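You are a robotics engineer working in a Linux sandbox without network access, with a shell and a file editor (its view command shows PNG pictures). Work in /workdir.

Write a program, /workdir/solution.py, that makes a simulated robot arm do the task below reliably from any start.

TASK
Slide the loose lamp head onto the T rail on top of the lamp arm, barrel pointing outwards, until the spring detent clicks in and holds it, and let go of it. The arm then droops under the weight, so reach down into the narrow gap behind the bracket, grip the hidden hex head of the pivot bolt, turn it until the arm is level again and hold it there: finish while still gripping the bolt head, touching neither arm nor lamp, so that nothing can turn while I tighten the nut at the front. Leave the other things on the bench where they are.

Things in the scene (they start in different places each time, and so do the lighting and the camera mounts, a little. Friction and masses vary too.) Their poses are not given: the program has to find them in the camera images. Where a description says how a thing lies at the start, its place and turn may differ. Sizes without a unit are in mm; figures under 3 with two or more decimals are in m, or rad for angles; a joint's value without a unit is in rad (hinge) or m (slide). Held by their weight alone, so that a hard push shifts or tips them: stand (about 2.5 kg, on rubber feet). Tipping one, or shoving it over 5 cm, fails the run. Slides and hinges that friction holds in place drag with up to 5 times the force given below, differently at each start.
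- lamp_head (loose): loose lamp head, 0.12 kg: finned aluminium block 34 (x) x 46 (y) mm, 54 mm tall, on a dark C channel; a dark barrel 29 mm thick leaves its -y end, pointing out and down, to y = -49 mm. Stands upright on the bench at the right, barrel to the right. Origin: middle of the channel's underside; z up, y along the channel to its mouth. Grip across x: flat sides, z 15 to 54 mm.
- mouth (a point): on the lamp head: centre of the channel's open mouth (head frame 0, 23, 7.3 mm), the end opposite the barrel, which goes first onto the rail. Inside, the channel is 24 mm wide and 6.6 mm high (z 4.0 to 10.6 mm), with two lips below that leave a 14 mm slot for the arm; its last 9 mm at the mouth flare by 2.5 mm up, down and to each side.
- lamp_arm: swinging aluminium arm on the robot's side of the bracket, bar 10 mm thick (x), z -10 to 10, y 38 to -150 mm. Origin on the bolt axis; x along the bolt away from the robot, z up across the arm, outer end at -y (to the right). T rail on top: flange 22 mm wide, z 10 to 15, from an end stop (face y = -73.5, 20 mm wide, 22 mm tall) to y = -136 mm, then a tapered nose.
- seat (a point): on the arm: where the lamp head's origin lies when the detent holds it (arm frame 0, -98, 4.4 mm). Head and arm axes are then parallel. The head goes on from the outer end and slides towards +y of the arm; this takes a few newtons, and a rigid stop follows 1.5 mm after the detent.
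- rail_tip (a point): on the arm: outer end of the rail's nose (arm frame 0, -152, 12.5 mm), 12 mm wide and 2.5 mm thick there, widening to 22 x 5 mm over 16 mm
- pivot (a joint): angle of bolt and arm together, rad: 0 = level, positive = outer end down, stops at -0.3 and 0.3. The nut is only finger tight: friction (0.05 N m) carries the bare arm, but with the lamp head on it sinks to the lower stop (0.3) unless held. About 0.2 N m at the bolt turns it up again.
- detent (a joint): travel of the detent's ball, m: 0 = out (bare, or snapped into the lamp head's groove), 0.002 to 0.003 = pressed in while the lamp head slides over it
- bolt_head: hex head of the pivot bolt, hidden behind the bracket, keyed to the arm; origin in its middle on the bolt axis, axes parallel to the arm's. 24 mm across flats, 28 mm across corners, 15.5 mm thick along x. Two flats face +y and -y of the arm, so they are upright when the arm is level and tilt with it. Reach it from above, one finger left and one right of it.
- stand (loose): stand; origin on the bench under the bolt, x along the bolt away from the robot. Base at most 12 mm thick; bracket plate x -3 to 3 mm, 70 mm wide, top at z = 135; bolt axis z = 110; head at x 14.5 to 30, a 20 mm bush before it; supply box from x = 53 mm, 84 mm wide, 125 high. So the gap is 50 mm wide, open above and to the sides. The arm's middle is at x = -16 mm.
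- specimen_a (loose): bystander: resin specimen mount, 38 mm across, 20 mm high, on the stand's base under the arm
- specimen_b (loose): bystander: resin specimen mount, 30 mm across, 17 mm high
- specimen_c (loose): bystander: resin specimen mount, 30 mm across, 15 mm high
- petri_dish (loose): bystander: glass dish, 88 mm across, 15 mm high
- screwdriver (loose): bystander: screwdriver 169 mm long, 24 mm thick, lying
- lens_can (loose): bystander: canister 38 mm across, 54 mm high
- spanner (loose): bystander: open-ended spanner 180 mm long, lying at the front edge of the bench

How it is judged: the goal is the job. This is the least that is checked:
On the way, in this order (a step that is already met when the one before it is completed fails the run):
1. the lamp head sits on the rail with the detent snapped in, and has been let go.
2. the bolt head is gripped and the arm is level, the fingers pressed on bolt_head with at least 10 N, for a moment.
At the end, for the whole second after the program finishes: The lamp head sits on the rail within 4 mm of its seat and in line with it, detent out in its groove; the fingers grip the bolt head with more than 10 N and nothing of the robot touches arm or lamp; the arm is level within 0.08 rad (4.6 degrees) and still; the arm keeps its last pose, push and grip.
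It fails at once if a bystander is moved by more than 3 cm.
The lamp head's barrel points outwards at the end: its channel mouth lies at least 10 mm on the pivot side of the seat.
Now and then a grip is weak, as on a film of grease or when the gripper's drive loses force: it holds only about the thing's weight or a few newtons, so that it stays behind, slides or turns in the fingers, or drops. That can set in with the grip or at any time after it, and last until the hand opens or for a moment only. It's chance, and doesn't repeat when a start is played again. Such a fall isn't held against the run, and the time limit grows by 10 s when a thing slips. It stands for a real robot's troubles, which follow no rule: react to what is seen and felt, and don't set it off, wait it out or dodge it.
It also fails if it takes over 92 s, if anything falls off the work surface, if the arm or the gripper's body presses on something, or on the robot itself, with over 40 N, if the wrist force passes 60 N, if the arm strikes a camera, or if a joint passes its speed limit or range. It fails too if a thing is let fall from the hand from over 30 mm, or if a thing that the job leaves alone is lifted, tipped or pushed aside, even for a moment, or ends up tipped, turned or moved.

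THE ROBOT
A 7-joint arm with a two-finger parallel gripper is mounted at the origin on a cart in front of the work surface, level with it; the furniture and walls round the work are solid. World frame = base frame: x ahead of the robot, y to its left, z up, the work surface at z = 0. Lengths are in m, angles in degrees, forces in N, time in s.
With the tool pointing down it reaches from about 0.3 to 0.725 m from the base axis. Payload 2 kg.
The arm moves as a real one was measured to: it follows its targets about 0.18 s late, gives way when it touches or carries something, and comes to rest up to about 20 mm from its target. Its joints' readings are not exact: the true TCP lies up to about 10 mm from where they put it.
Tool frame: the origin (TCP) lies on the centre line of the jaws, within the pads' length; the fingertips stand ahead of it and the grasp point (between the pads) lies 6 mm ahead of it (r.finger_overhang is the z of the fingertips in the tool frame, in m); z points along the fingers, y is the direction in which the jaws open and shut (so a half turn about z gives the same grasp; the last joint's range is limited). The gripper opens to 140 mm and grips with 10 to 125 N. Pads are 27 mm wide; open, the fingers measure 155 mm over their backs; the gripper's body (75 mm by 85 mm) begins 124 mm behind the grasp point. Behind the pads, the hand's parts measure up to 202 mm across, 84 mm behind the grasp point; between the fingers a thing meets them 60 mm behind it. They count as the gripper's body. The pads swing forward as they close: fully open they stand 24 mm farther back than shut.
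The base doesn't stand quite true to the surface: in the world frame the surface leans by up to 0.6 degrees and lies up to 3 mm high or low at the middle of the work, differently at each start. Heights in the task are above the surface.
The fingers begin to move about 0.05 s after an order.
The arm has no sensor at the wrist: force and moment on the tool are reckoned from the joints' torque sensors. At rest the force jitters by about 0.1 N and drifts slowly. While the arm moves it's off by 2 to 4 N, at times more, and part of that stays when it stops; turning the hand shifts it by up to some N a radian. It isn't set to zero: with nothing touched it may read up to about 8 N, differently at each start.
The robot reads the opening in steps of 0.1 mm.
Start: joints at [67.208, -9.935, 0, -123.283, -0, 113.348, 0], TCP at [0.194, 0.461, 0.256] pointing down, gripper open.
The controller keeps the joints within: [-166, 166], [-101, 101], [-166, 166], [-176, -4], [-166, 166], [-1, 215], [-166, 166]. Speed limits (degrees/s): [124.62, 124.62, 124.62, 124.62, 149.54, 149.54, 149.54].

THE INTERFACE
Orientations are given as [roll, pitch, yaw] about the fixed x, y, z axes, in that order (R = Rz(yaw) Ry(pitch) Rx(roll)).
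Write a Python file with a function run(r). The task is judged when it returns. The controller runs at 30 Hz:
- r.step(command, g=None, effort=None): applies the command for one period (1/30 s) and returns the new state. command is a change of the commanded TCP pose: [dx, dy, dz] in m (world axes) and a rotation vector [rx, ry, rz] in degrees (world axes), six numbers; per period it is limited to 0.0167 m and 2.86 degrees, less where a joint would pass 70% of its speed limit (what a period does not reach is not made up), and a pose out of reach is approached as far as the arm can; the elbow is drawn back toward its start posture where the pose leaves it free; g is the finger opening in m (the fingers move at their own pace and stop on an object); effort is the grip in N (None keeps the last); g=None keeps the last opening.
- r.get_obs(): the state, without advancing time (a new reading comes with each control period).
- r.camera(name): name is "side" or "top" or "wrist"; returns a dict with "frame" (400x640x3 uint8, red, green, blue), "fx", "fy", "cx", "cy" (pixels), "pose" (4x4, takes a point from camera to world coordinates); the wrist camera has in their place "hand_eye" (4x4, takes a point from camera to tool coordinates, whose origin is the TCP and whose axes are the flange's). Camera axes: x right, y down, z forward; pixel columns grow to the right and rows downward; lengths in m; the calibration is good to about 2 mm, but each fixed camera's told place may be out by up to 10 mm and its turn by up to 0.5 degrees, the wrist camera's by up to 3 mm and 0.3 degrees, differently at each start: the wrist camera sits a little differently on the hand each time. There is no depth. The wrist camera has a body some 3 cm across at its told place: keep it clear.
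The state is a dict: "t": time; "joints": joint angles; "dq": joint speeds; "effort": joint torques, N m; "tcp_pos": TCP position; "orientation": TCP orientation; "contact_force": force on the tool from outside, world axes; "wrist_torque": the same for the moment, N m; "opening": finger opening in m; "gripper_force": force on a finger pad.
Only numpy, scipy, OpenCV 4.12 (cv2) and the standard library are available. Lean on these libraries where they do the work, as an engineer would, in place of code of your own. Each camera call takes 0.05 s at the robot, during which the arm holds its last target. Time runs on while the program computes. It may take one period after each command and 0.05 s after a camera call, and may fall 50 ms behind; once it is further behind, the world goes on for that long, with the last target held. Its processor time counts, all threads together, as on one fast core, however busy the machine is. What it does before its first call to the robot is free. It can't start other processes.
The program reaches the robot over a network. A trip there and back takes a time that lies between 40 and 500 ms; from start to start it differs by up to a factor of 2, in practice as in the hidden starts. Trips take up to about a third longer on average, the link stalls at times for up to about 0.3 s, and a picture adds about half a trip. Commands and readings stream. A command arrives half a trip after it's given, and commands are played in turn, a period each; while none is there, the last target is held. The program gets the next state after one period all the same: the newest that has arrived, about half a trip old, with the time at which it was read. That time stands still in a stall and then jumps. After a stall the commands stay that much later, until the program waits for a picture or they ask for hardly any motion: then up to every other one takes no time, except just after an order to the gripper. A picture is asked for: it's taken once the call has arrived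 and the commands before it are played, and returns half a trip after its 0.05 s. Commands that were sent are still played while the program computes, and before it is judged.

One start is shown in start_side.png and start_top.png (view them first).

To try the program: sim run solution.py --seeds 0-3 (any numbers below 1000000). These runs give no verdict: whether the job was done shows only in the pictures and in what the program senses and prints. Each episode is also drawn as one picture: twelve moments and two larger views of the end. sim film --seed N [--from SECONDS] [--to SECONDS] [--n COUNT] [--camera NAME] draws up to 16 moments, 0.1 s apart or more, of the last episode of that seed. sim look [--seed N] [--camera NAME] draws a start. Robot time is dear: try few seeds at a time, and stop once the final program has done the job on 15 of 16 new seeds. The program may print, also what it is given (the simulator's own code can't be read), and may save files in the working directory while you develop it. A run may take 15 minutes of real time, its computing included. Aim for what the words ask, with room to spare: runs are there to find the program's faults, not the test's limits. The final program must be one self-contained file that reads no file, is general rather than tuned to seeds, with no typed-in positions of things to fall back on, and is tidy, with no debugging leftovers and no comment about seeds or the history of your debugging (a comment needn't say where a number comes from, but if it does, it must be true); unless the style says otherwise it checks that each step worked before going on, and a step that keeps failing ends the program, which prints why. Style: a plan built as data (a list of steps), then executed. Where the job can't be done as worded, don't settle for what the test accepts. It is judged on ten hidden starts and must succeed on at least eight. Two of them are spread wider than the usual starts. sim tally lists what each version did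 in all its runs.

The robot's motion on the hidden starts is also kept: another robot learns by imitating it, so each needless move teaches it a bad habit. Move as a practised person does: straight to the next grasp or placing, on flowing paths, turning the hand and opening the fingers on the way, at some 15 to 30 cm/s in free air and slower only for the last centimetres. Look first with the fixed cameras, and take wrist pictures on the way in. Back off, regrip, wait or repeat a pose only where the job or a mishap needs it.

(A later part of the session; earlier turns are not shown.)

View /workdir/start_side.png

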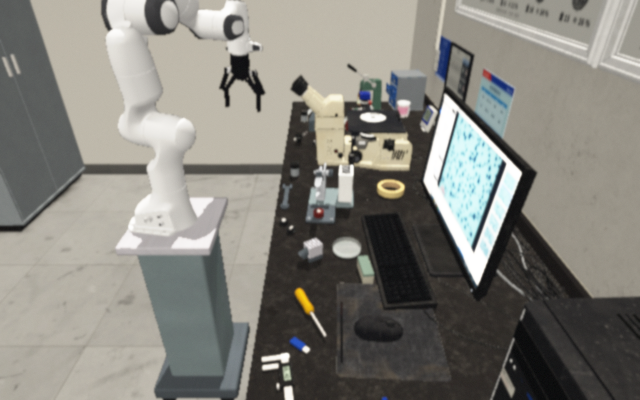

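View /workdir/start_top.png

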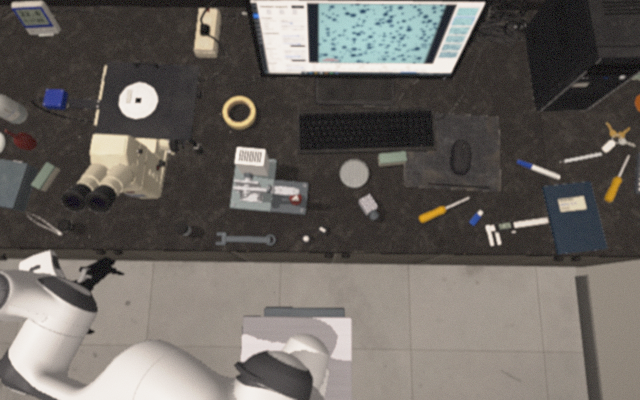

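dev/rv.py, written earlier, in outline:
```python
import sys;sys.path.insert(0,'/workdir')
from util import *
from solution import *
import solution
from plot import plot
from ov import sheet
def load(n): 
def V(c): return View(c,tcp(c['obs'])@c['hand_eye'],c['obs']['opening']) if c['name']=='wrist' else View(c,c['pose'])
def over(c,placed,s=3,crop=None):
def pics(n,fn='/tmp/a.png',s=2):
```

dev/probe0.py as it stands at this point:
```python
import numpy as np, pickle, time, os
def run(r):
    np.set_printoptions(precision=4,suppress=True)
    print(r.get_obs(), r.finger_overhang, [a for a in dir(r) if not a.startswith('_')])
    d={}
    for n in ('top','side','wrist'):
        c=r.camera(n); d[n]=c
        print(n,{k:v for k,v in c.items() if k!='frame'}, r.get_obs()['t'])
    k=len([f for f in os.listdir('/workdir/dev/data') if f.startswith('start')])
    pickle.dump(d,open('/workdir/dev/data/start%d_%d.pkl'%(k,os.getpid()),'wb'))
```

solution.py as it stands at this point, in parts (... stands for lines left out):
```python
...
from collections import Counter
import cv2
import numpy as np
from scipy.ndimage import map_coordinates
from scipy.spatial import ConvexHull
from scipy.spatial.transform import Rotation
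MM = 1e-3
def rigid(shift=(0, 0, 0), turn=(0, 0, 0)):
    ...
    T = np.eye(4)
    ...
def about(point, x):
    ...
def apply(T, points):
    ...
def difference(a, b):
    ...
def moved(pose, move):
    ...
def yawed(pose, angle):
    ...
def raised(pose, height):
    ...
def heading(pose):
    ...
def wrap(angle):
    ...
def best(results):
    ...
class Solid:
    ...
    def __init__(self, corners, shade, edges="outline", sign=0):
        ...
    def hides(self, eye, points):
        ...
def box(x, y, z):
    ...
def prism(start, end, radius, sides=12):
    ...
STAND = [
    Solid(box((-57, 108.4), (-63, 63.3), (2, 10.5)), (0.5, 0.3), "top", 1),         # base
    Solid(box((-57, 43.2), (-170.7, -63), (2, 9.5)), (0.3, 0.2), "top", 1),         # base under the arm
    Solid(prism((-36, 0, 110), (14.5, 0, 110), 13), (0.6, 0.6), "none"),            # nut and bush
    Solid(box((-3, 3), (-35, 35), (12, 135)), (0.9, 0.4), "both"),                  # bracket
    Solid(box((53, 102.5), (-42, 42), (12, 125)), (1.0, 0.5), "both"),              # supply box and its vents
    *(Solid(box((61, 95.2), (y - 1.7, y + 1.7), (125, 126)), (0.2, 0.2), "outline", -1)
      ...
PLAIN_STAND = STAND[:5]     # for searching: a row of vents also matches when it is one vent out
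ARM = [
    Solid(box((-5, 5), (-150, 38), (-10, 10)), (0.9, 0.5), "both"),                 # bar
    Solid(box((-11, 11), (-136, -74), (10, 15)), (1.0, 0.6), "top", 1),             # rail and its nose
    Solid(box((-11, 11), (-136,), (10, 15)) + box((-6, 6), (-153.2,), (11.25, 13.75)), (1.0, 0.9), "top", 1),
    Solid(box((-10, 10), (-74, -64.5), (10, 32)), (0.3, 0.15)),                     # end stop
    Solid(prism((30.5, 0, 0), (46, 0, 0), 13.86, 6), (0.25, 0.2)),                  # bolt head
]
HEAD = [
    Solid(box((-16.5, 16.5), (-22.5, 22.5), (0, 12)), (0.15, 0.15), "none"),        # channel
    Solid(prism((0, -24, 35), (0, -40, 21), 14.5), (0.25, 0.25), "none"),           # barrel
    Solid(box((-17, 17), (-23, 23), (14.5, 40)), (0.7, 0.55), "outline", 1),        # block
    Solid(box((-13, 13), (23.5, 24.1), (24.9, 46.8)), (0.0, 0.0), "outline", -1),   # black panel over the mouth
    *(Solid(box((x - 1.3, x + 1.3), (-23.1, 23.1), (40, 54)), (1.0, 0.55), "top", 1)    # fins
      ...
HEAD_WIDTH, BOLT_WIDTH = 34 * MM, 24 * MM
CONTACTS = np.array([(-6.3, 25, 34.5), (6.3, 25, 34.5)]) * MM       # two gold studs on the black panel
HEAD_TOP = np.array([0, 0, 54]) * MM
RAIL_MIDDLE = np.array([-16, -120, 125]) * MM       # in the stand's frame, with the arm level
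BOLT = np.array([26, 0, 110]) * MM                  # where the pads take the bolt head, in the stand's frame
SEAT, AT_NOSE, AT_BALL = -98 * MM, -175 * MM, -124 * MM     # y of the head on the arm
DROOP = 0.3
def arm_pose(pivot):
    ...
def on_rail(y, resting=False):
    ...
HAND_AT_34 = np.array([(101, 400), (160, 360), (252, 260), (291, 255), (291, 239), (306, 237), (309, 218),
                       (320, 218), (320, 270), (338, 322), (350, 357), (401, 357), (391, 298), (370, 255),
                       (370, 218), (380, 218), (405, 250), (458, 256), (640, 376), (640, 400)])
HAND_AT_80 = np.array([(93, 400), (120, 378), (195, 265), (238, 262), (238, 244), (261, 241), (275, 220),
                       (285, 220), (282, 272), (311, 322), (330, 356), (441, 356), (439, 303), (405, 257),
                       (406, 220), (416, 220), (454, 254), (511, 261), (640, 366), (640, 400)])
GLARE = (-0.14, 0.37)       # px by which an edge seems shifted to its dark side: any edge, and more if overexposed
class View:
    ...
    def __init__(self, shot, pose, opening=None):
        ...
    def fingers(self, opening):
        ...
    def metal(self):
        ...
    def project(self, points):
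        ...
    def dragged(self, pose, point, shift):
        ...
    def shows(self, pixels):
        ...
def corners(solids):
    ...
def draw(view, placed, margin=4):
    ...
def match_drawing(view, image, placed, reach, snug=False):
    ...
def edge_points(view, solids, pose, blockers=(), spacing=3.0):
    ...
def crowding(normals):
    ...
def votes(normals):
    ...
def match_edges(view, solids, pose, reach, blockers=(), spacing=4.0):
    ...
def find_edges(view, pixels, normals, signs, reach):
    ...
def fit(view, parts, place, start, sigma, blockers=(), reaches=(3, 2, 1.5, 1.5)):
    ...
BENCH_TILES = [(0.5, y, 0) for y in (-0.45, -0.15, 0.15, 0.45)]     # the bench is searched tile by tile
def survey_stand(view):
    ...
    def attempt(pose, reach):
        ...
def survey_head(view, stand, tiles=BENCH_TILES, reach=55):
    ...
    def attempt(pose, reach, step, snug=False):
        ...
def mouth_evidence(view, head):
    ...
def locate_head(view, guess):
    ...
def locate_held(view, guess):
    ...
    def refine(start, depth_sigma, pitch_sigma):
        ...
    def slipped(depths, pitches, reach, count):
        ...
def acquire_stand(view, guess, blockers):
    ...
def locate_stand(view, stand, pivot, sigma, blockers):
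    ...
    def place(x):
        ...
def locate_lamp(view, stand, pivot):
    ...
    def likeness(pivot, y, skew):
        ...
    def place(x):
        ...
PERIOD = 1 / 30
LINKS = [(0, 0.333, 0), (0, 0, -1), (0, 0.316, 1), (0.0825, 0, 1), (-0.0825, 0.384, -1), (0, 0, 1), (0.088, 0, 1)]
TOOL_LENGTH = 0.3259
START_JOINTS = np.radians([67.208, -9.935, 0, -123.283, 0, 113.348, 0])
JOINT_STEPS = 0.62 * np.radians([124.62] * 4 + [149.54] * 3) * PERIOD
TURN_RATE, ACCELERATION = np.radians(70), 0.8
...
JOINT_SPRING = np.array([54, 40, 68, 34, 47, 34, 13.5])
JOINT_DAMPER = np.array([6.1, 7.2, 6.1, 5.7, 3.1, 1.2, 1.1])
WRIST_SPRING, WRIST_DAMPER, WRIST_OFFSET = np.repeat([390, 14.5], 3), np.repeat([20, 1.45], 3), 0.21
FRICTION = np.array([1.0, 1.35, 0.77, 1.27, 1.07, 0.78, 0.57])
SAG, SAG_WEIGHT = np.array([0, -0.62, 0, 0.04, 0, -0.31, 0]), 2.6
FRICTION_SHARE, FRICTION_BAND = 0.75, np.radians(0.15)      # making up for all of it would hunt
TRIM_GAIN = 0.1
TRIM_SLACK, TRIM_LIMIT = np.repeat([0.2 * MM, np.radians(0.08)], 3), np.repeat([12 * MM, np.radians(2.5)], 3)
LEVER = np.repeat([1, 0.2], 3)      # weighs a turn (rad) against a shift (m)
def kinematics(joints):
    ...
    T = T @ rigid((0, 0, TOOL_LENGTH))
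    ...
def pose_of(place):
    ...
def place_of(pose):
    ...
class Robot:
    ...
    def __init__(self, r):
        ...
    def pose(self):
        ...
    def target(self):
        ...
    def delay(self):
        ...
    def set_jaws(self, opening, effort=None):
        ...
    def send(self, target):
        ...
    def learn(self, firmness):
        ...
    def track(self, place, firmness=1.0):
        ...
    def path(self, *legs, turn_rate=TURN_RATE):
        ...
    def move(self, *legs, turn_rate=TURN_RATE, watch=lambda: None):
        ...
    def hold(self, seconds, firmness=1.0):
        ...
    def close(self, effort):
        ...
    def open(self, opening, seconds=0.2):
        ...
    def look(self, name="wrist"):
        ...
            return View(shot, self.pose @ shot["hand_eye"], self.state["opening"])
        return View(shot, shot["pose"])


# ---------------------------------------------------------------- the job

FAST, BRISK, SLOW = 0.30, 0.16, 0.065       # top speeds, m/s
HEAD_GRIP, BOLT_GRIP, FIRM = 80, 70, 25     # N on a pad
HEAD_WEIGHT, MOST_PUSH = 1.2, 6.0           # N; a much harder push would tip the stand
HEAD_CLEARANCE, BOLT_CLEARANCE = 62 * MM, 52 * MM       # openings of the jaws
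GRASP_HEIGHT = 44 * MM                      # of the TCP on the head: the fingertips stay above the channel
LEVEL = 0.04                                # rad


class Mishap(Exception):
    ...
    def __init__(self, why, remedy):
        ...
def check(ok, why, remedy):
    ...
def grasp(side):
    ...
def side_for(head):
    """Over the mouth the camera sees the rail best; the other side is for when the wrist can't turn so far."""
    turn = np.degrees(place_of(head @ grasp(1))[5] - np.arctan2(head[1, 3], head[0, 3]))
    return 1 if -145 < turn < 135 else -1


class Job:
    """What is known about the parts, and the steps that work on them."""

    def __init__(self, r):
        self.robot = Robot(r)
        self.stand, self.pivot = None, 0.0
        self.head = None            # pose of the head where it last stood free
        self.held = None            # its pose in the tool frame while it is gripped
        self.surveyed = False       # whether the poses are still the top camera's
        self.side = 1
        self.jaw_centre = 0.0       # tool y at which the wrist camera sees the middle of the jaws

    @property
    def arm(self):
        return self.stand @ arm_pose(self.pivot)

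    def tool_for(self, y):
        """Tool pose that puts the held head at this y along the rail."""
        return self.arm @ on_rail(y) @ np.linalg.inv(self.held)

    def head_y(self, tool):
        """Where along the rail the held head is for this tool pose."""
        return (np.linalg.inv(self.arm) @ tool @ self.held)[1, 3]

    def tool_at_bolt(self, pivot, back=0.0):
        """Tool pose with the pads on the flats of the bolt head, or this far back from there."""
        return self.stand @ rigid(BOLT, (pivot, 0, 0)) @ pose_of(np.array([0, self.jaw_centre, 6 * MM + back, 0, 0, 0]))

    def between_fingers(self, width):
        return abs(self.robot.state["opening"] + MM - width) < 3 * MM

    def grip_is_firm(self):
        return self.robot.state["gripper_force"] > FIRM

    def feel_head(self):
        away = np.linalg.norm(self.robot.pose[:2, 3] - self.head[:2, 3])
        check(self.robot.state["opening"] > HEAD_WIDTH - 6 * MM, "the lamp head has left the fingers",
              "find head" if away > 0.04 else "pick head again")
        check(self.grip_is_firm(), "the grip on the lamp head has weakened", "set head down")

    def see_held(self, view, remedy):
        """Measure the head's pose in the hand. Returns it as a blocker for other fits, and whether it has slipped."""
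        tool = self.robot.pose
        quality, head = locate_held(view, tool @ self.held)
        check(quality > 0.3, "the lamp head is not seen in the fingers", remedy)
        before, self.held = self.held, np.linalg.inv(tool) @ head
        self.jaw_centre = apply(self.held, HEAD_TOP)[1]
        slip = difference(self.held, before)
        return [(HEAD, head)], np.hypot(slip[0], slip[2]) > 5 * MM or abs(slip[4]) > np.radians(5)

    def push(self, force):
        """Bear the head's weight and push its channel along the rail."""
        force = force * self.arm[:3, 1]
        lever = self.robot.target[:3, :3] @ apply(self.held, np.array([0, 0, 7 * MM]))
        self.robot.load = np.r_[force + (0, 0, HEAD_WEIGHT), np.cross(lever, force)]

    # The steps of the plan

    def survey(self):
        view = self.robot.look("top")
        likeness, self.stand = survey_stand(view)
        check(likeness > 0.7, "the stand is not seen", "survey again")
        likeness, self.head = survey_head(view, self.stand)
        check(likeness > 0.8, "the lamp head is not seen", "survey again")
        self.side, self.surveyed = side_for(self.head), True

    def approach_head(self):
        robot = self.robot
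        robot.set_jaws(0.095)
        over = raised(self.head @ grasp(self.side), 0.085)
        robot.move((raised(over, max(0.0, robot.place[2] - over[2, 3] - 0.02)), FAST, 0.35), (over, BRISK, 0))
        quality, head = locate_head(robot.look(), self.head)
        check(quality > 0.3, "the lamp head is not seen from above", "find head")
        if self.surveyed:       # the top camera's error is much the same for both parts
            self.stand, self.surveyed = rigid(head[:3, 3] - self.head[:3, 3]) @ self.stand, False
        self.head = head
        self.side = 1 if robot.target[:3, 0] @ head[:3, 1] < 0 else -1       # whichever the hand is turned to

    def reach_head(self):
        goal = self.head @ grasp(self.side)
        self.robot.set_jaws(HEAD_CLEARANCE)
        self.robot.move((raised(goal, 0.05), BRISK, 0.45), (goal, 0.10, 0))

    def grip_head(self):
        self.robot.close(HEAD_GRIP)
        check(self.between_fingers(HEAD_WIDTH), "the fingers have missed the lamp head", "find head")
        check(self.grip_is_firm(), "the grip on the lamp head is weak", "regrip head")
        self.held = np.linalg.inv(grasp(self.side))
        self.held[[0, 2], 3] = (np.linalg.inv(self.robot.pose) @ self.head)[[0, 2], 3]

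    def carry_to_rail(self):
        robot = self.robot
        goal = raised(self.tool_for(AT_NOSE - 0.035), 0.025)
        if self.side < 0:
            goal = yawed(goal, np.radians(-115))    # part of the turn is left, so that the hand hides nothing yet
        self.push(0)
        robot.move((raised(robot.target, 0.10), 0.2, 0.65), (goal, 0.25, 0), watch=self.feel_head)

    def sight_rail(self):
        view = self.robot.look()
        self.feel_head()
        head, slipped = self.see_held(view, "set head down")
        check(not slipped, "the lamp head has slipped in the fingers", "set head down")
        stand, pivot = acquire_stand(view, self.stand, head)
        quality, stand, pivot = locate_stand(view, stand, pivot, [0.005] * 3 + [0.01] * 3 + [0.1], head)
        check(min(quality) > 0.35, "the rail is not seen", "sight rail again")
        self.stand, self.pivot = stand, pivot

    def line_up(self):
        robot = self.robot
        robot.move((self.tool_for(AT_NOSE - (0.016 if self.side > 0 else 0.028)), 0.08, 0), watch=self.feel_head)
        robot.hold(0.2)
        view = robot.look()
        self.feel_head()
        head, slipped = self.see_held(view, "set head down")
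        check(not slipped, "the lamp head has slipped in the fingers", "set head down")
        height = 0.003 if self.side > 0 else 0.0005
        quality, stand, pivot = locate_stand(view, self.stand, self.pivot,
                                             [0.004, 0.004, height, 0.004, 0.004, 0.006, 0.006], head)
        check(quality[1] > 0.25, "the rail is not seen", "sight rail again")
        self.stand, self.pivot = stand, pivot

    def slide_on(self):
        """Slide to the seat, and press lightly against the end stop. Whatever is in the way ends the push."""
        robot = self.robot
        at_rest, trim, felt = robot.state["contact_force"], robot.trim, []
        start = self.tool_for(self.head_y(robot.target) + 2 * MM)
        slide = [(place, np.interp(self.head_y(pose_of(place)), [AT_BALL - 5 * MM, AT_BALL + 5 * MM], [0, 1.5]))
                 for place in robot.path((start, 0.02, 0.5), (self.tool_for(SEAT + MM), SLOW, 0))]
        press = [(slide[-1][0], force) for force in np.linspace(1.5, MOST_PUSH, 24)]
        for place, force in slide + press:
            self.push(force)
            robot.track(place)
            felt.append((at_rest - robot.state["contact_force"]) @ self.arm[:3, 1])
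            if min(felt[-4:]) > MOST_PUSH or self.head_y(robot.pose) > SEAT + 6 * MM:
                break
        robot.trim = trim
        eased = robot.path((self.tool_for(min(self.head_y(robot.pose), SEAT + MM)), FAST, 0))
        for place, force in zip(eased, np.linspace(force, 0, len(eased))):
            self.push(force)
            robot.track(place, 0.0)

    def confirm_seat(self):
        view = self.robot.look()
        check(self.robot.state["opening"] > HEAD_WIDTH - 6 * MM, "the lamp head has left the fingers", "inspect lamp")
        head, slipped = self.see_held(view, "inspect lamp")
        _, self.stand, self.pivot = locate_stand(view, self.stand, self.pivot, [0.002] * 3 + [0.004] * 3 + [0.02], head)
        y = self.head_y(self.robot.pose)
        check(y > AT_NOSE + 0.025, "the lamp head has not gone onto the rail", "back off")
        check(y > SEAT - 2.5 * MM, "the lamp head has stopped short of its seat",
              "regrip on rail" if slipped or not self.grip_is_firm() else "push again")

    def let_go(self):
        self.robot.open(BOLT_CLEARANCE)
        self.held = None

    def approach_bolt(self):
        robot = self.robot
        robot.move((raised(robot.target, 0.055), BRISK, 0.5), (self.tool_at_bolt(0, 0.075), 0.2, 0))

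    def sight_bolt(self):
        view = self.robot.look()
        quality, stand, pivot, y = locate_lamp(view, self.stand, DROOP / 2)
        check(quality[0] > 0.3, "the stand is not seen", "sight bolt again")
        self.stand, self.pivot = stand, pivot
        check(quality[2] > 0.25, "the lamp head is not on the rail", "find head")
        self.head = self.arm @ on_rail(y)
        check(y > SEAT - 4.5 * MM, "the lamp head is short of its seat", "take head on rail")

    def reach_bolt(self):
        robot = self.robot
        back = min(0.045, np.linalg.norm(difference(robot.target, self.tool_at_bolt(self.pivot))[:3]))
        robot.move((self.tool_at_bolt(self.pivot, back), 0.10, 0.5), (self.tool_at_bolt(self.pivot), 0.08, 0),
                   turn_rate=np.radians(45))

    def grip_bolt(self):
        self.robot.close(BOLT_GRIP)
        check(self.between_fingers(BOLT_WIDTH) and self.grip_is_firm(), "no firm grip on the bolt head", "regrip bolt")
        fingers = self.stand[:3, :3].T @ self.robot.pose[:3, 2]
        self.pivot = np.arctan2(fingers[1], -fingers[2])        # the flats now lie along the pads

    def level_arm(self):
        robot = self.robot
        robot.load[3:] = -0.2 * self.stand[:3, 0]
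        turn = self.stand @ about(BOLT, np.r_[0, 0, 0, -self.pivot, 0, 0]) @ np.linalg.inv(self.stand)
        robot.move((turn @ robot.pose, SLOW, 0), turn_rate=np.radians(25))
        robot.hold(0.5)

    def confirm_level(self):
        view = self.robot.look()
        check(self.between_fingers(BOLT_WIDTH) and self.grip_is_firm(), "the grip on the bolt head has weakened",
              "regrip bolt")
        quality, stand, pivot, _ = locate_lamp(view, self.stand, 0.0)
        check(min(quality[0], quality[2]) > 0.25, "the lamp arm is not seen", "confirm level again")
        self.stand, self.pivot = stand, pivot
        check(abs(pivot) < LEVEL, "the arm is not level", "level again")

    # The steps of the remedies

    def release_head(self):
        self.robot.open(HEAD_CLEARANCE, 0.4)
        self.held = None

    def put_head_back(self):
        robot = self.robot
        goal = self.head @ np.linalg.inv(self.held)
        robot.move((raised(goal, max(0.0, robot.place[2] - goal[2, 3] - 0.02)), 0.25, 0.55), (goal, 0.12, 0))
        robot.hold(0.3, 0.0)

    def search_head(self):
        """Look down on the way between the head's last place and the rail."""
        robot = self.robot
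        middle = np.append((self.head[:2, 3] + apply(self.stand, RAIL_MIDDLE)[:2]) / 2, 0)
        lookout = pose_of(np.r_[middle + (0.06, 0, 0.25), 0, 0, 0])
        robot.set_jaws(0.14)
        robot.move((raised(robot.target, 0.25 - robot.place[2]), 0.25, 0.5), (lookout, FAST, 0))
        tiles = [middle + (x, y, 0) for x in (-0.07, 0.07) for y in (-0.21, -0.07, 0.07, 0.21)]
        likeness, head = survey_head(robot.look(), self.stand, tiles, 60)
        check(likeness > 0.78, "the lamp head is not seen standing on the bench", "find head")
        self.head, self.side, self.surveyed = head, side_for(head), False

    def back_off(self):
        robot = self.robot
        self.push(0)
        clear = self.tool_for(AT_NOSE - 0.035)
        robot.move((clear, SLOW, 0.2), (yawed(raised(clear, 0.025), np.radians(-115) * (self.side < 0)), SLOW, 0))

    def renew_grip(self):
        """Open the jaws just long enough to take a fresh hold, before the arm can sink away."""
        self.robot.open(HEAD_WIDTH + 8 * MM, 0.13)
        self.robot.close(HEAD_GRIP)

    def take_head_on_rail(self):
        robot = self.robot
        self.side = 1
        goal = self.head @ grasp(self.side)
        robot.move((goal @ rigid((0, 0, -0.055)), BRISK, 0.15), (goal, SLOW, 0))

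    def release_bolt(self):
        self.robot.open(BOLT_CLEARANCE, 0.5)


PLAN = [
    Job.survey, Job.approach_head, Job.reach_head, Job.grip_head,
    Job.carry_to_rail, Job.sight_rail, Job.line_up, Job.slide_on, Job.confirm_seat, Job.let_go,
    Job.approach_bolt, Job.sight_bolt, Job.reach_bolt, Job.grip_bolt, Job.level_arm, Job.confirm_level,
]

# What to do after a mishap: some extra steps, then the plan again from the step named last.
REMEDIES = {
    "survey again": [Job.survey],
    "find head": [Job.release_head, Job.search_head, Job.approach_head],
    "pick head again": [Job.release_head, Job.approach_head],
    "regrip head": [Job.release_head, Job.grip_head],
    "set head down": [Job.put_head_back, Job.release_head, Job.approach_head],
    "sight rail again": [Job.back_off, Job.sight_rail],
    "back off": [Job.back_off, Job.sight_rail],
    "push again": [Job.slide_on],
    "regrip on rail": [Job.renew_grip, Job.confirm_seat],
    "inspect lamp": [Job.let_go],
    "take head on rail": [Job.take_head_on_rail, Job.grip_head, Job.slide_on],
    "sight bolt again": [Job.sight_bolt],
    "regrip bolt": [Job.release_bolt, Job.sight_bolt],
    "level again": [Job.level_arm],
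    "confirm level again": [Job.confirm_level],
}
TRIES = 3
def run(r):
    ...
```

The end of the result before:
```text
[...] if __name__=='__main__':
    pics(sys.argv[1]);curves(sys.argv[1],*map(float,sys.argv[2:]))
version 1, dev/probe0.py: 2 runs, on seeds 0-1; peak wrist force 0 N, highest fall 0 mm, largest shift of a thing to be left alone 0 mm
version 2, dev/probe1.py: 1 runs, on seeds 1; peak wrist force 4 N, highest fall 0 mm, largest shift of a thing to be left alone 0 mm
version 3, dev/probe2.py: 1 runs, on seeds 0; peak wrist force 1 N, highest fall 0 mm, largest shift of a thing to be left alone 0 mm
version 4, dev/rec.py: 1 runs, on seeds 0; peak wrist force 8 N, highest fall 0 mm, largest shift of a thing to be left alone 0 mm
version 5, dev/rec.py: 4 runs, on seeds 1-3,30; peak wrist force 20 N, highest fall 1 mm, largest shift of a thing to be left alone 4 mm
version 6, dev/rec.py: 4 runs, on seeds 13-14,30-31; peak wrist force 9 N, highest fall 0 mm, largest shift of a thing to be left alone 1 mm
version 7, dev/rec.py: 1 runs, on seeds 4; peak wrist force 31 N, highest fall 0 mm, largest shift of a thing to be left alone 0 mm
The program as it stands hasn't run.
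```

```bash
cd /workdir && ls dev/data/run_* && cat dev/fx.py | tail -3 && python3 - <<'E'
import sys;sys.path.insert(0,'dev')
from rv import *
import glob
fn=sorted(glob.glob('dev/data/run_*.pkl'),key=lambda f:__import__('os').path.getmtime(f))[-1]
print(fn)
L,P,E=pickle.load(open(fn,'rb'))
print(E)
np.set_printoptions(precision=1,suppress=True,linewidth=200)
for i,l in enumerate(L):
    s=l['s']
    if 5.5<s['t']<12 : print(i,l['step'],'%.2f'%s['t'],'%.1f %.0f'%(s['opening']*1e3,s['gripper_force']),(tcp(s)[:3,3]*1e3),l['place'][2]*1e3//1,s['contact_force'])
E
```

```text
dev/data/run_1_8868.pkl
dev/data/run_2_0818.pkl
dev/data/run_2_1810.pkl
dev/data/run_2_5571.pkl
dev/data/run_2_5836.pkl
dev/data/run_3_3181.pkl
dev/data/run_3_4241.pkl
dev/data/run_3_5571.pkl
dev/data/run_3_8022.pkl
dev/data/run_4_2102.pkl
    s.step=step;s.get_obs=lambda:doctor(r.get_obs())
_R.__init__=_init
FAULTS=[('grip_head',1,3,'weak',0),('carry_to_rail',1,2,.045,18),('carry_to_rail',2,40,'weak',0),('carry_to_rail',3,45,.0345,4),('level_arm',1,25,'weak',0)]
dev/data/run_4_2102.pkl
[('survey', 0), ('approach_head', 0), ('reach_head', 130), ('grip_head', 162), ('release_head', 181), ('grip_head', 193), ('carry_to_rail', 212), ('put_head_back', 227), ('release_head', 263), ('approach_head', 275), ('release_head', 305), ('search_head', 317), ('approach_head', 400), ('release_head', 457), ('search_head', 469), ('approach_head', 520), ('release_head', 604), ('search_head', 616), ('approach_head', 710)]
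130 reach_head 5.84 95.1 0 [ 507.4 -260.2  127.5] 128.0 [ 2.1  5.6 -1.4]
131 reach_head 5.88 95.1 0 [ 507.4 -260.2  127.5] 127.0 [ 2.2  5.6 -1.4]
132 reach_head 5.91 95.1 0 [ 507.3 -260.2  127.5] 125.0 [ 1.9  5.6 -1.2]
133 reach_head 5.94 95.1 0 [ 507.4 -260.1  127.5] 122.0 [ 1.8  5.6 -1.4]
134 reach_head 5.97 95.1 0 [ 507.4 -260.1  127.5] 119.0 [ 2.1  5.5 -1.3]
135 reach_head 6.01 95.1 0 [ 507.4 -260.1  127.5] 116.0 [ 2.   5.6 -1.5]
136 reach_head 6.04 95.1 0 [ 507.4 -260.1  127.5] 112.0 [ 2.1  5.7 -1.5]
137 reach_head 6.08 95.1 0 [ 507.4 -260.1  127.5] 109.0 [ 2.2  5.5 -1.6]
138 reach_head 6.11 95.1 0 [ 507.4 -260.1  127.5] 105.0 [ 2.1  5.5 -1.7]
139 reach_head 6.14 95.1 0 [ 507.4 -260.1  127.5] 101.0 [ 2.1  5.5 -1.7]
140 reach_head 6.17 95.1 0 [ 507.4 -260.1  127.5] 97.0 [ 2.1  5.5 -1.7]
141 reach_head 6.20 94.1 0 [ 507.4 -260.1  127.5] 94.0 [ 2.3  5.5 -1.7]
142 reach_head 6.24 85.1 0 [ 507.4 -260.1  127.5] 91.0 [ 2.4  5.5 -1.4]
143 reach_head 6.28 76.8 0 [ 507.5 -260.   127.5] 88.0 [ 2.3  5.  -1.2]
144 reach_head 6.31 68.5 0 [ 507.4 -259.9  127.3] 85.0 [ 1.8  4.5 -0.3]
145 reach_head 6.34 62.8 0 [ 507.5 -259.8  126.9] 82.0 [ 2.   4.2 -0.3]
146 reach_head 6.38 62.0 0 [ 507.5 -259.8  126. ] 79.0 [1.8 4.6 0.4]
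147 reach_head 6.41 62.0 0 [ 507.8 -260.   124.6] 76.0 [2.2 5.2 0.2]
148 reach_head 6.44 62.0 0 [ 508.6 -260.5  122.7] 73.0 [1.6 6.1 0.1]
149 reach_head 6.47 62.0 0 [ 509.6 -261.2  120.1] 70.0 [ 2.   5.1 -0. ]
150 reach_head 6.51 62.0 0 [ 510.9 -261.9  117. ] 66.0 [2.3 4.9 0.3]
151 reach_head 6.54 62.0 0 [ 512.3 -262.5  113.4] 63.0 [2.  4.5 0.2]
152 reach_head 6.58 62.0 0 [ 513.6 -263.1  109.4] 60.0 [ 2.2  5.2 -0.9]
153 reach_head 6.61 62.0 0 [ 514.9 -263.5  105.1] 57.0 [ 2.9  4.6 -0.5]
154 reach_head 6.64 62.0 0 [ 516.  -263.8  100.6] 55.0 [ 2.4  4.3 -0.9]
155 reach_head 6.67 62.0 0 [ 516.9 -264.    96.1] 52.0 [ 4.5  5.  -1.6]
156 reach_head 6.71 62.0 0 [ 517.5 -264.1   91.7] 50.0 [ 4.4  4.7 -0.8]
157 reach_head 6.74 62.0 0 [ 517.7 -264.    87.6] 49.0 [ 3.   5.  -0.9]
158 reach_head 6.77 62.0 0 [ 517.9 -264.    84.7] 47.0 [ 3.   5.4 -1.6]
159 reach_head 6.80 62.0 0 [ 518.  -264.    81.2] 47.0 [ 2.7  5.3 -1.1]
160 reach_head 6.84 62.0 0 [ 518.2 -263.9   77.2] 46.0 [ 3.8  4.6 -0.5]
161 reach_head 6.88 62.0 0 [ 518.3 -264.    74.1] 46.0 [ 3.   4.1 -1.2]
162 grip_head 6.91 62.0 0 [ 518.3 -264.    71. ] 46.0 [ 3.3  5.1 -0.6]
163 grip_head 6.94 62.0 0 [ 518.2 -264.    68. ] 46.0 [ 2.8  5.2 -0.7]
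164 grip_head 6.97 62.0 0 [ 518.2 -264.1   65.8] 46.0 [ 3.2  4.3 -2.1]
165 grip_head 7.01 62.0 3 [ 518.  -264.1   62.1] 46.0 [ 1.6  5.2 -0. ]
166 grip_head 7.04 62.0 3 [ 517.9 -264.1   59.2] 46.0 [ 2.   5.1 -0.3]
167 grip_head 7.08 62.0 3 [ 517.8 -264.1   56.4] 46.0 [ 2.5  4.6 -0.1]
168 grip_head 7.11 62.0 3 [ 517.7 -264.2   53.7] 46.0 [ 3.4  5.4 -1.1]
169 grip_head 7.14 62.0 3 [ 517.7 -264.2   51.2] 46.0 [ 3.3  4.9 -1. ]
170 grip_head 7.17 62.0 3 [ 517.6 -264.1   49.5] 46.0 [ 3.5  5.5 -1.1]
171 grip_head 7.21 62.0 3 [ 517.5 -264.1   47.1] 46.0 [ 2.7  5.3 -0.9]
172 grip_head 7.24 62.0 3 [ 517.6 -264.    45.6] 46.0 [ 2.6  5.2 -0.6]
173 grip_head 7.28 62.0 3 [ 517.6 -263.9   44.5] 46.0 [ 3.3  5.  -0.9]
174 grip_head 7.30 57.9 3 [ 517.7 -263.8   44. ] 46.0 [ 3.8  5.3 -1.1]
175 grip_head 7.34 48.0 3 [ 517.8 -263.7   43.7] 46.0 [ 3.4  5.7 -1.3]
176 grip_head 7.38 39.7 3 [ 517.9 -263.5   43.6] 46.0 [ 3.6  5.7 -0.1]
177 grip_head 7.41 32.5 3 [ 518.4 -263.6   43.8] 46.0 [-1.8  5.7 13.1]
178 grip_head 7.44 32.2 3 [ 518.9 -263.7   44.6] 46.0 [ 2.5  5.  -1.3]
179 grip_head 7.47 32.2 3 [ 519.  -263.7   44.8] 46.0 [ 2.8  4.4 -2. ]
180 grip_head 7.51 32.2 3 [ 519.  -263.5   44.6] 46.0 [ 2.   5.3 -3.1]
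181 release_head 7.53 32.2 81 [ 518.8 -263.4   44.4] 46.0 [ 2.2  5.3 -2.9]
182 release_head 7.58 32.2 81 [ 518.7 -263.1   44.2] 46.0 [ 2.3  5.  -3. ]
183 release_head 7.61 32.2 81 [ 518.7 -262.9   44.1] 46.0 [ 2.4  5.2 -2.6]
184 release_head 7.64 32.2 81 [ 518.7 -262.8   44. ] 46.0 [ 2.2  4.9 -1.6]
185 release_head 7.67 32.2 81 [ 518.8 -262.8   44. ] 46.0 [ 1.5  4.9 -0.2]
186 release_head 7.71 32.2 81 [ 518.8 -262.8   44. ] 46.0 [1.8 5.  0.6]
187 release_head 7.74 32.2 81 [ 518.9 -262.8   44. ] 46.0 [1.9 5.  0.1]
188 release_head 7.78 32.2 81 [ 518.9 -262.8   44. ] 46.0 [2.1 5.  0. ]
189 release_head 7.80 32.2 81 [ 519.  -262.8   44. ] 46.0 [ 2.5  5.  -0.1]
190 release_head 7.83 32.2 81 [ 519.  -262.8   44. ] 46.0 [2.8 5.1 0.2]
191 release_head 7.88 32.2 81 [ 519.1 -262.8   44. ] 46.0 [2.9 5.3 0.1]
192 release_head 7.91 32.2 81 [ 519.1 -262.8   44. ] 46.0 [2.7 5.4 0.6]
193 grip_head 7.94 38.1 0 [ 519.2 -262.7   44. ] 46.0 [ 3.   5.6 -2.1]
194 grip_head 7.97 46.2 0 [ 519.3 -262.5   43.9] 46.0 [ 3.2  5.3 -1.3]
195 grip_head 8.01 54.5 0 [ 519.4 -262.3   43.8] 46.0 [ 3.5  5.8 -1.4]
196 grip_head 8.04 60.9 0 [ 519.6 -262.    43.8] 46.0 [ 3.2  5.9 -1.7]
197 grip_head 8.07 61.9 0 [ 519.7 -261.7   43.7] 46.0 [ 3.2  5.4 -1.3]
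198 grip_head 8.11 62.0 0 [ 519.8 -261.4   43.7] 46.0 [ 2.3  5.1 -1.6]
199 grip_head 8.14 62.0 0 [ 519.9 -261.2   43.6] 46.0 [ 3.   5.1 -1.4]
200 grip_head 8.18 62.0 0 [ 520.  -261.    43.6] 46.0 [ 3.1  5.3 -1.6]
201 grip_head 8.21 62.0 0 [ 520.1 -260.8   43.6] 46.0 [ 3.5  5.8 -1.2]
202 grip_head 8.24 62.0 0 [ 520.2 -260.6   43.5] 46.0 [ 3.5  6.  -1.3]
203 grip_head 8.27 62.0 0 [ 520.2 -260.5   43.5] 46.0 [ 3.2  5.9 -1. ]
204 grip_head 8.31 62.0 0 [ 520.3 -260.4   43.5] 46.0 [ 2.8  5.6 -0.6]
205 grip_head 8.34 56.0 0 [ 520.3 -260.3   43.4] 46.0 [ 2.6  5.8 -0.9]
206 grip_head 8.38 48.0 0 [ 520.3 -260.2   43.4] 46.0 [ 3.1  5.6 -1.1]
207 grip_head 8.41 39.7 0 [ 520.3 -260.2   43.4] 46.0 [ 3.1  5.8 -1. ]
208 grip_head 8.44 32.5 64 [ 520.4 -260.3   43.5] 46.0 [-1.5  8.1 14.7]
209 grip_head 8.47 32.2 81 [ 520.9 -260.6   44.5] 46.0 [ 2.8  4.8 -1.4]
210 grip_head 8.50 32.2 81 [ 520.9 -260.8   44.8] 46.0 [ 2.6  5.1 -1.8]
211 grip_head 8.54 32.2 81 [ 520.7 -261.2   44.8] 46.0 [ 3.6  5.1 -2.9]
212 carry_to_rail 8.57 32.2 81 [ 520.4 -261.6   44.8] 47.0 [ 2.4  4.8 -2.7]
213 carry_to_rail 8.61 32.2 81 [ 520.1 -262.    44.7] 48.0 [ 3.   4.6 -2.9]
214 carry_to_rail 8.64 32.2 81 [ 519.8 -262.5   44.7] 50.0 [ 3.4  3.9 -2. ]
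215 carry_to_rail 8.68 32.2 81 [ 519.5 -263.    44.7] 53.0 [ 3.4  4.8 -2.5]
216 carry_to_rail 8.71 32.2 81 [ 519.2 -263.5   44.7] 57.0 [ 2.7  5.1 -2.2]
217 carry_to_rail 8.74 32.9 48 [ 519.  -263.8   44.7] 61.0 [ 2.2  4.8 -3.1]
218 carry_to_rail 8.78 33.0 41 [ 518.9 -264.    44.7] 66.0 [ 2.6  4.8 -2.4]
219 carry_to_rail 8.80 33.2 39 [ 518.9 -264.1   44.6] 72.0 [ 2.6  4.7 -2.2]
220 carry_to_rail 8.84 33.2 38 [ 518.8 -264.1   44.6] 78.0 [ 2.5  4.  -2.5]
221 carry_to_rail 8.88 33.2 38 [ 518.8 -264.1   44.6] 84.0 [ 2.6  4.3 -2.3]
222 carry_to_rail 8.91 33.2 38 [ 518.8 -264.1   44.6] 91.0 [ 2.8  4.3 -2. ]
223 carry_to_rail 8.93 33.2 38 [ 518.8 -264.1   44.6] 98.0 [ 2.6  4.1 -2.1]
224 carry_to_rail 8.97 33.2 38 [ 518.8 -264.1   44.5] 105.0 [ 2.7  4.2 -2.2]
225 carry_to_rail 9.01 33.2 38 [ 518.8 -264.1   44.6] 112.0 [ 2.2  4.8 -2.8]
226 carry_to_rail 9.04 39.0 0 [ 518.9 -264.4   45.1] 119.0 [ 2.4  4.2 -2. ]
227 put_head_back 9.07 44.3 0 [ 519.3 -264.8   46.3] 119.0 [ 3.1  4.4 -2.2]
228 put_head_back 9.11 44.9 0 [ 519.7 -265.1   48.2] 118.0 [ 3.4  5.6 -1.8]
229 put_head_back 9.14 45.0 0 [ 519.8 -265.2   51. ] 116.0 [ 3.2  5.2 -1.6]
230 put_head_back 9.17 45.0 0 [ 519.8 -265.1   53.6] 113.0 [ 1.4  4.6 -2.2]
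231 put_head_back 9.20 45.0 0 [ 519.9 -265.    57.9] 111.0 [ 2.5  5.3 -2.6]
232 put_head_back 9.24 45.0 0 [ 520.3 -264.8   64.6] 108.0 [ 2.6  4.2 -2.9]
233 put_head_back 9.28 45.0 0 [ 520.8 -264.6   70.8] 104.0 [ 2.4  4.5 -3.3]
234 put_head_back 9.31 45.0 0 [ 521.3 -264.3   77.7] 100.0 [ 2.9  4.4 -1.5]
235 put_head_back 9.34 45.0 0 [ 521.7 -263.8   85.2] 97.0 [ 2.6  3.6 -1.8]
236 put_head_back 9.38 45.0 0 [ 522.  -262.8   93.1] 93.0 [ 3.2  3.6 -2.2]
237 put_head_back 9.41 45.0 0 [ 522.2 -261.3  101.2] 89.0 [ 2.7  3.7 -1.4]
238 put_head_back 9.44 45.0 0 [ 522.3 -259.1  109.5] 86.0 [3.8 3.4 0.1]
239 put_head_back 9.47 45.0 0 [ 522.2 -256.3  117.6] 83.0 [2.8 5.1 0.6]
240 put_head_back 9.51 45.0 0 [ 522.3 -253.5  124.9] 79.0 [2.6 6.1 2. ]
241 put_head_back 9.54 45.0 0 [ 523.  -251.4  130.6] 75.0 [2.  6.2 1.8]
242 put_head_back 9.57 45.0 0 [ 524.1 -250.5  134.1] 71.0 [2.8 5.4 2.1]
243 put_head_back 9.61 45.0 0 [ 524.6 -250.4  135.1] 67.0 [3.1 5.8 2.5]
244 put_head_back 9.64 39.0 0 [ 524.2 -250.8  134.2] 63.0 [4.9 6.3 1.6]
245 put_head_back 9.68 31.0 0 [ 523.6 -251.8  131.8] 59.0 [3.1 5.9 0.9]
246 put_head_back 9.71 22.7 0 [ 523.  -253.4  128.1] 56.0 [2.4 5.4 0.5]
247 put_head_back 9.74 14.3 0 [ 522.4 -255.5  123.5] 53.0 [3.2 4.5 1.1]
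248 put_head_back 9.78 6.0 0 [ 521.9 -257.8  118.1] 50.0 [2.8 5.7 0.1]
249 put_head_back 9.81 0.7 0 [ 521.3 -260.1  112.2] 48.0 [3.2 4.5 0.2]
250 put_head_back 9.84 0.0 0 [ 520.7 -262.   106.1] 46.0 [2.8 5.2 0.1]
251 put_head_back 9.88 0.0 0 [ 519.9 -263.5   99.9] 45.0 [2.6 3.5 0.2]
252 put_head_back 9.91 0.0 0 [ 519.1 -264.4   93.9] 44.0 [ 2.6  5.2 -1.5]
253 put_head_back 9.93 0.0 0 [ 518.6 -264.9   89.6] 44.0 [ 2.4  3.8 -0.5]
254 put_head_back 9.97 0.0 0 [ 520.4 -265.7   88.3] 44.0 [6.2 3.7 4.1]
255 put_head_back 10.01 0.0 0 [ 521.6 -265.8   88.2] 44.0 [2.6 5.1 0.9]
256 put_head_back 10.03 0.0 15 [ 522.2 -265.7   87.5] 44.0 [-7.1  7.2 27.6]
257 put_head_back 10.07 0.0 11 [ 523.  -265.6   87.5] 44.0 [-4.3  6.8 20.3]
258 put_head_back 10.10 0.0 13 [ 523.2 -265.6   87.5] 44.0 [-1.9  7.2 22.1]
259 put_head_back 10.14 0.0 12 [ 523.3 -265.6   87.4] 44.0 [-3.1  6.7 22.5]
260 put_head_back 10.18 0.0 12 [ 523.3 -265.6   87.4] 44.0 [-3.3  7.  23.8]
261 put_head_back 10.21 0.0 13 [ 523.3 -265.6   87.4] 44.0 [-3.7  7.2 24.9]
262 put_head_back 10.24 0.0 13 [ 523.3 -265.6   87.3] 44.0 [-4.3  7.5 26.2]
263 release_head 10.28 0.0 14 [ 523.3 -265.6   87.3] 44.0 [-4.7  7.4 26.9]
264 release_head 10.31 0.0 14 [ 523.3 -265.6   87.3] 44.0 [-4.6  7.3 27. ]
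265 release_head 10.34 0.0 14 [ 523.3 -265.6   87.3] 44.0 [-4.7  7.1 26.6]
266 release_head 10.37 0.0 13 [ 523.3 -265.6   87.3] 44.0 [-4.5  7.  26.2]
267 release_head 10.40 0.0 13 [ 523.3 -265.6   87.3] 44.0 [-4.6  6.9 26. ]
268 release_head 10.44 0.0 13 [ 523.2 -265.6   87.3] 44.0 [-4.8  6.8 26. ]
269 release_head 10.47 0.0 13 [ 523.3 -265.6   87.3] 44.0 [-4.7  6.9 26.4]
270 release_head 10.51 0.0 13 [ 523.2 -265.6   87.3] 44.0 [-4.7  6.8 26.3]
271 release_head 10.54 0.0 13 [ 523.2 -265.6   87.3] 44.0 [-4.8  6.9 26.2]
272 release_head 10.57 0.0 13 [ 523.2 -265.6   87.3] 44.0 [-4.7  7.1 26.2]
273 release_head 10.61 0.0 13 [ 523.2 -265.6   87.3] 44.0 [-4.7  7.1 26.2]
274 release_head 10.64 0.0 13 [ 523.2 -265.6   87.3] 44.0 [-4.7  7.  26.1]
275 approach_head 10.68 5.7 7 [ 524.6 -265.9   87.5] 45.0 [ 3.9  6.5 15.7]
276 approach_head 10.70 11.8 12 [ 527.  -266.1   87.5] 46.0 [ 5.2  6.9 20.8]
277 approach_head 10.74 22.3 11 [ 531.7 -266.1   87.6] 48.0 [ 4.6  5.5 21. ]
278 approach_head 10.77 28.6 11 [ 534.2 -266.2   87.7] 51.0 [ 5.2  4.8 20.7]
279 approach_head 10.80 37.0 11 [ 536.9 -266.2   87.7] 55.0 [ 6.8  4.8 22. ]
280 approach_head 10.84 47.3 11 [ 539.  -266.2   87.6] 59.0 [ 5.1  4.5 21.4]
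281 approach_head 10.88 55.8 10 [ 539.6 -266.2   87.3] 64.0 [ 4.6  5.4 20.4]
282 approach_head 10.91 61.3 13 [ 539.3 -266.2   86.7] 69.0 [ 2.1  5.9 24.7]
283 approach_head 10.94 62.0 11 [ 539.1 -266.6   86.6] 75.0 [ 2.2  7.7 22.1]
284 approach_head 10.97 62.0 12 [ 539.  -266.8   86.6] 81.0 [ 2.7  8.2 24.2]
285 approach_head 11.01 62.0 12 [ 539.  -266.7   86.6] 87.0 [ 2.6  7.5 23.7]
286 approach_head 11.04 62.0 12 [ 539.1 -266.6   86.6] 94.0 [ 3.1  6.8 23.5]
287 approach_head 11.07 68.0 6 [ 538.7 -266.4   86. ] 100.0 [ 3.8  4.8 14.5]
288 approach_head 11.11 76.2 7 [ 537.  -266.1   84. ] 105.0 [ 1.4  3.3 15.3]
289 approach_head 11.14 84.5 0 [ 534.  -265.5   80.5] 111.0 [4.3 3.8 4.1]
290 approach_head 11.18 92.6 0 [ 529.9 -264.4   75.1] 116.0 [3.2 4.2 1.3]
291 approach_head 11.21 94.8 0 [ 525.5 -262.9   68.9] 120.0 [ 0.5  5.5 -0.6]
292 approach_head 11.24 94.9 0 [ 521.5 -261.5   63. ] 124.0 [ 1.4  5.6 -2.6]
293 approach_head 11.28 94.9 0 [ 518.3 -260.3   58.3] 127.0 [ 2.   5.3 -3.6]
294 approach_head 11.31 94.9 0 [ 515.7 -259.5   55.3] 129.0 [ 2.4  5.3 -3.5]
295 approach_head 11.34 94.9 0 [ 513.4 -258.9   54.2] 131.0 [ 2.6  5.1 -2.4]
296 approach_head 11.38 94.9 0 [ 511.5 -258.6   55.1] 131.0 [ 2.   6.5 -3.3]
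297 approach_head 11.41 94.9 0 [ 510.1 -258.6   57.6] 131.0 [ 2.4  5.5 -4.7]
298 approach_head 11.44 94.9 0 [ 509.3 -258.8   61.7] 131.0 [ 2.5  5.6 -3.3]
299 approach_head 11.47 94.9 0 [ 509.  -259.1   67.1] 131.0 [ 2.8  5.9 -3.7]
300 approach_head 11.51 94.9 0 [ 508.9 -259.6   73.5] 131.0 [ 2.8  5.  -2.3]
301 approach_head 11.54 94.9 0 [ 509.1 -260.1   80.7] 131.0 [ 3.4  5.8 -2.5]
302 approach_head 11.57 94.9 0 [ 509.3 -260.6   88.2] 131.0 [ 3.2  4.6 -2.4]
303 approach_head 11.61 94.9 0 [ 509.4 -261.1   95.8] 131.0 [ 3.1  6.1 -0.7]
304 approach_head 11.64 94.9 0 [ 509.6 -261.5  103. ] 131.0 [ 3.9  4.8 -1.4]
```

```bash
cd /workdir && python3 - <<'E'
import sys;sys.path.insert(0,'dev')
from rv import *
import glob
for fn in sorted(glob.glob('dev/data/run_[123]*.pkl')):
    L,P,E=pickle.load(open(fn,'rb'))
    out=[]
    for st in ['carry_to_rail','line_up','slide_on','level_arm']:
        g=[l['s']['gripper_force'] for l in L if l['step']==st];o=[l['s']['opening']*1e3 for l in L if l['step']==st]
        if g: out.append('%s %.0f-%.0f (%.1f-%.1f)'%(st[:5],min(g),max(g),min(o),max(o)))
    print(fn[-10:],*out)
print(P[1]['hand_eye'].round(3),P[1]['fx'])
E
```

```text
1_8868.pkl
2_0818.pkl carry 81-81 (31.8-31.8) line_ 81-81 (31.8-31.8) slide 81-81 (31.8-31.8) level 69-70 (21.2-21.2)
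2_1810.pkl carry 81-81 (31.8-31.8) line_ 81-81 (31.8-31.8) slide 81-81 (31.8-31.8) level 69-69 (21.4-21.4)
2_5571.pkl carry 81-82 (32.1-32.1) line_ 81-81 (32.1-32.1) slide 81-82 (32.1-32.1)
2_5836.pkl carry 81-81 (31.8-31.8) line_ 81-81 (31.8-31.8) slide 81-81 (31.8-31.8) level 70-70 (21.2-21.2)
3_3181.pkl carry 81-82 (32.0-32.0) line_ 81-81 (32.0-32.0) slide 81-81 (32.0-32.0) level 69-70 (21.4-21.4)
3_4241.pkl carry 80-81 (31.7-31.7) line_ 80-81 (31.7-31.7) slide 80-81 (31.7-31.7) level 69-70 (21.1-21.1)
3_5571.pkl carry 81-81 (32.1-32.1) line_ 81-81 (32.1-32.1) slide 81-81 (32.1-32.1)
3_8022.pkl carry 80-81 (31.8-31.8) line_ 81-81 (31.8-31.8) slide 81-81 (31.8-31.8) level 69-69 (21.4-21.4)
[[-0.     0.979  0.201 -0.068]
 [-1.    -0.    -0.001  0.018]
 [-0.001 -0.201  0.979 -0.199]
 [ 0.     0.     0.     1.   ]] 337.8589258340863
```

```bash
cd /workdir && cp solution.py dev/sol_v7.py && python3 - <<'E'
exec(open('dev/ed.py').read())
rep("HEAD_GRIP, BOLT_GRIP, FIRM = 80, 70, 25     # N on a pad\n",
"HEAD_GRIP, HEAD_FIRM = 80, 60               # N on a pad: asked for, and the least that is trusted\nBOLT_GRIP, BOLT_FIRM = 70, 30\n")
rep("""        self.held = None            # its pose in the tool frame while it is gripped
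""","""        self.held = None            # its pose in the tool frame while it is gripped
        self.taken = None           # the same at the time of gripping
""")
between("    def grip_is_firm(self):","    def push(self, force):",'''    def holds_head(self):
        return self.robot.state["opening"] > HEAD_WIDTH - 6 * MM

    def holds_head_firmly(self):
        return self.holds_head() and self.robot.state["gripper_force"] > HEAD_FIRM

    def holds_bolt_firmly(self):
        return self.between_fingers(BOLT_WIDTH) and self.robot.state["gripper_force"] > BOLT_FIRM

    def has_slipped(self):
        slip = difference(self.held, self.taken)
        return np.hypot(slip[0], slip[2]) > 6 * MM or abs(slip[4]) > np.radians(5)

    def feel_head(self):
        away = np.linalg.norm(self.robot.pose[:2, 3] - self.head[:2, 3])
        check(self.holds_head(), "the lamp head has left the fingers", "find head" if away > 0.04 else "pick head again")

    def feel_grip(self):
        self.feel_head()
        check(self.holds_head_firmly(), "the grip on the lamp head has weakened", "set head down")

    def see_held(self, view):
        """Measure the head's pose in the hand, if it can be seen: whether it was, and the head as a blocker."""
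        tool = self.robot.pose
        quality, head = locate_held(view, tool @ self.held)
        if quality > 0.3:
            self.held = np.linalg.inv(tool) @ head
            self.jaw_centre = apply(self.held, HEAD_TOP)[1]
        return quality > 0.3, [(HEAD, tool @ self.held)]

    def look_past_head(self):
        """A wrist picture in which the head is found to be held as it was taken, and the head as a blocker."""
        view = self.robot.look()
        self.feel_grip()
        seen, head = self.see_held(view)
        check(seen and not self.has_slipped(), "the lamp head has slipped in the fingers", "set head down")
        return view, head

    def see_on_rail(self, view):
        """Measure the head in the hand and the arm under it. Returns whether the head was seen."""
        seen, head = self.see_held(view)
        pivots = [self.pivot]
        if self.has_slipped():      # the arm may have sunk with it
            y, z = np.linalg.solve(self.stand @ arm_pose(0), head[0][1])[1:3, 3]
            pivots.append(np.clip(np.arcsin((on_rail(y)[2, 3] - z) / np.hypot(y, z)), -DROOP, DROOP))
        fits = [locate_stand(view, self.stand, pivot, [0.002] * 3 + [0.004] * 3 + [0.02], head) for pivot in pivots]
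        _, self.stand, self.pivot = max(fits, key=lambda result: result[0][1])
        return seen

''')
rep('''        check(self.grip_is_firm(), "the grip on the lamp head is weak", "regrip head")''','''        check(self.holds_head_firmly(), "the grip on the lamp head is weak", "regrip head")''')
rep('''[[0, 2], 3]

    def carry''','''[[0, 2], 3]
        self.taken = self.held

    def carry''')
rep("(goal, 0.25, 0), watch=self.feel_head)","(goal, 0.25, 0), watch=self.feel_grip)")
rep("0.08, 0), watch=self.feel_head)","0.08, 0), watch=self.feel_grip)")
rep('''        view = self.robot.look()
        self.feel_head()
        head, slipped = self.see_held(view, "set head down")
        check(not slipped, "the lamp head has slipped in the fingers", "set head down")
''','''        view, head = self.look_past_head()
''')
rep('''        view = robot.look()
        self.feel_head()
        head, slipped = self.see_held(view, "set head down")
        check(not slipped, "the lamp head has slipped in the fingers", "set head down")
''','''        view, head = self.look_past_head()
''')
between("    def confirm_seat(self):","    def let_go(self):",'''    def confirm_seat(self):
        view = self.robot.look()
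        check(self.holds_head(), "the lamp head has left the fingers", "inspect lamp")
        check(self.see_on_rail(view), "the lamp head is not seen in the fingers", "back off")
        y = self.head_y(self.robot.pose)
        check(y > AT_NOSE + 0.025, "the lamp head has not gone onto the rail", "back off")
        check(y > SEAT - 2.5 * MM, "the lamp head has stopped short of its seat",
              "push again" if self.holds_head_firmly() and not self.has_slipped() else "regrip on rail")

''')
rep('''check(self.between_fingers(BOLT_WIDTH) and self.grip_is_firm(), "no firm grip on the bolt head", "regrip bolt")''','''check(self.holds_bolt_firmly(), "no firm grip on the bolt head", "regrip bolt")''')
rep('''        check(self.between_fingers(BOLT_WIDTH) and self.grip_is_firm(), "the grip on the bolt head has weakened",
              "regrip bolt")''','''        check(self.holds_bolt_firmly(), "the grip on the bolt head has weakened", "regrip bolt")''')
between("    def put_head_back(self):","    def search_head(self):",'''    def put_head_back(self):
        """Return to where the head stood, and see how it is held while empty fingers would still clear it."""
        robot = self.robot
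        over = raised(self.head @ np.linalg.inv(self.taken), 0.05)
        robot.move((raised(over, max(0.0, robot.place[2] - over[2, 3] - 0.02)), 0.25, 0.55), (over, BRISK, 0),
                   watch=self.feel_head)
        view = robot.look()
        self.feel_head()
        self.see_held(view)
        robot.move((self.head @ np.linalg.inv(self.held), 0.10, 0))
        robot.hold(0.3, 0.0)

''')
rep("check(likeness > 0.78, ","check(likeness > 0.83, ")
rep('''        self.robot.close(HEAD_GRIP)

    def take''','''        self.robot.close(HEAD_GRIP)
        view = self.robot.look()
        check(self.holds_head() and self.see_on_rail(view), "the lamp head is not in the fingers", "inspect lamp")
        self.taken = self.held

    def take''')
rep('"regrip on rail": [Job.renew_grip, Job.confirm_seat]','"regrip on rail": [Job.renew_grip, Job.slide_on]')
save()
E
cat > dev/f1.py <<'E'

# ---- faults: FAULTS = [(step, occurrence, periods into the step, kind, periods, silent)]
_step0=_R.__init__
def _init(s,r):
    _step0(s,r);s.weak=False;s.left=0;s.last=None;s.mask=0
    def doctor(o):
        if s.mask and o['opening']>0.030: o=dict(o,gripper_force=81.0,opening=0.032)
        return dict(o,gripper_force=3.0) if s.weak else o
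    def step(c,g=None,effort=None):
        name,n0=_EV[-1];occ=sum(e[0]==name for e in _EV)
        if g is not None:
            s.last=g
            if g>0.03: s.weak=False;s.mask=0;s.left=0
        for f in FAULTS:
            if f[:3]==(name,occ,len(_LOG)-n0):
                print('>>> fault',f)
                if f[3]=='weak': s.weak=True
                else: g=f[3];s.left=f[4]+1;s.mask=1
        if s.left:
            s.left-=1
            if s.left==0: g=s.last
        return doctor(r.step(c,g=g,effort=effort))
    s.step=step;s.get_obs=lambda:doctor(r.get_obs())
_R.__init__=_init
E
python3 - <<'E'
import sys;sys.path.insert(0,'/workdir/dev')
from rv import *
L,P,E=load('3_4241');print(E)
E
```

```text
[('survey', 0), ('approach_head', 0), ('reach_head', 109), ('grip_head', 140), ('carry_to_rail', 162), ('sight_rail', 189), ('line_up', 195), ('slide_on', 284), ('confirm_seat', 400), ('let_go', 406), ('approach_bolt', 412), ('sight_bolt', 482), ('reach_bolt', 488), ('grip_bolt', 520), ('level_arm', 550), ('confirm_level', 596)]
```

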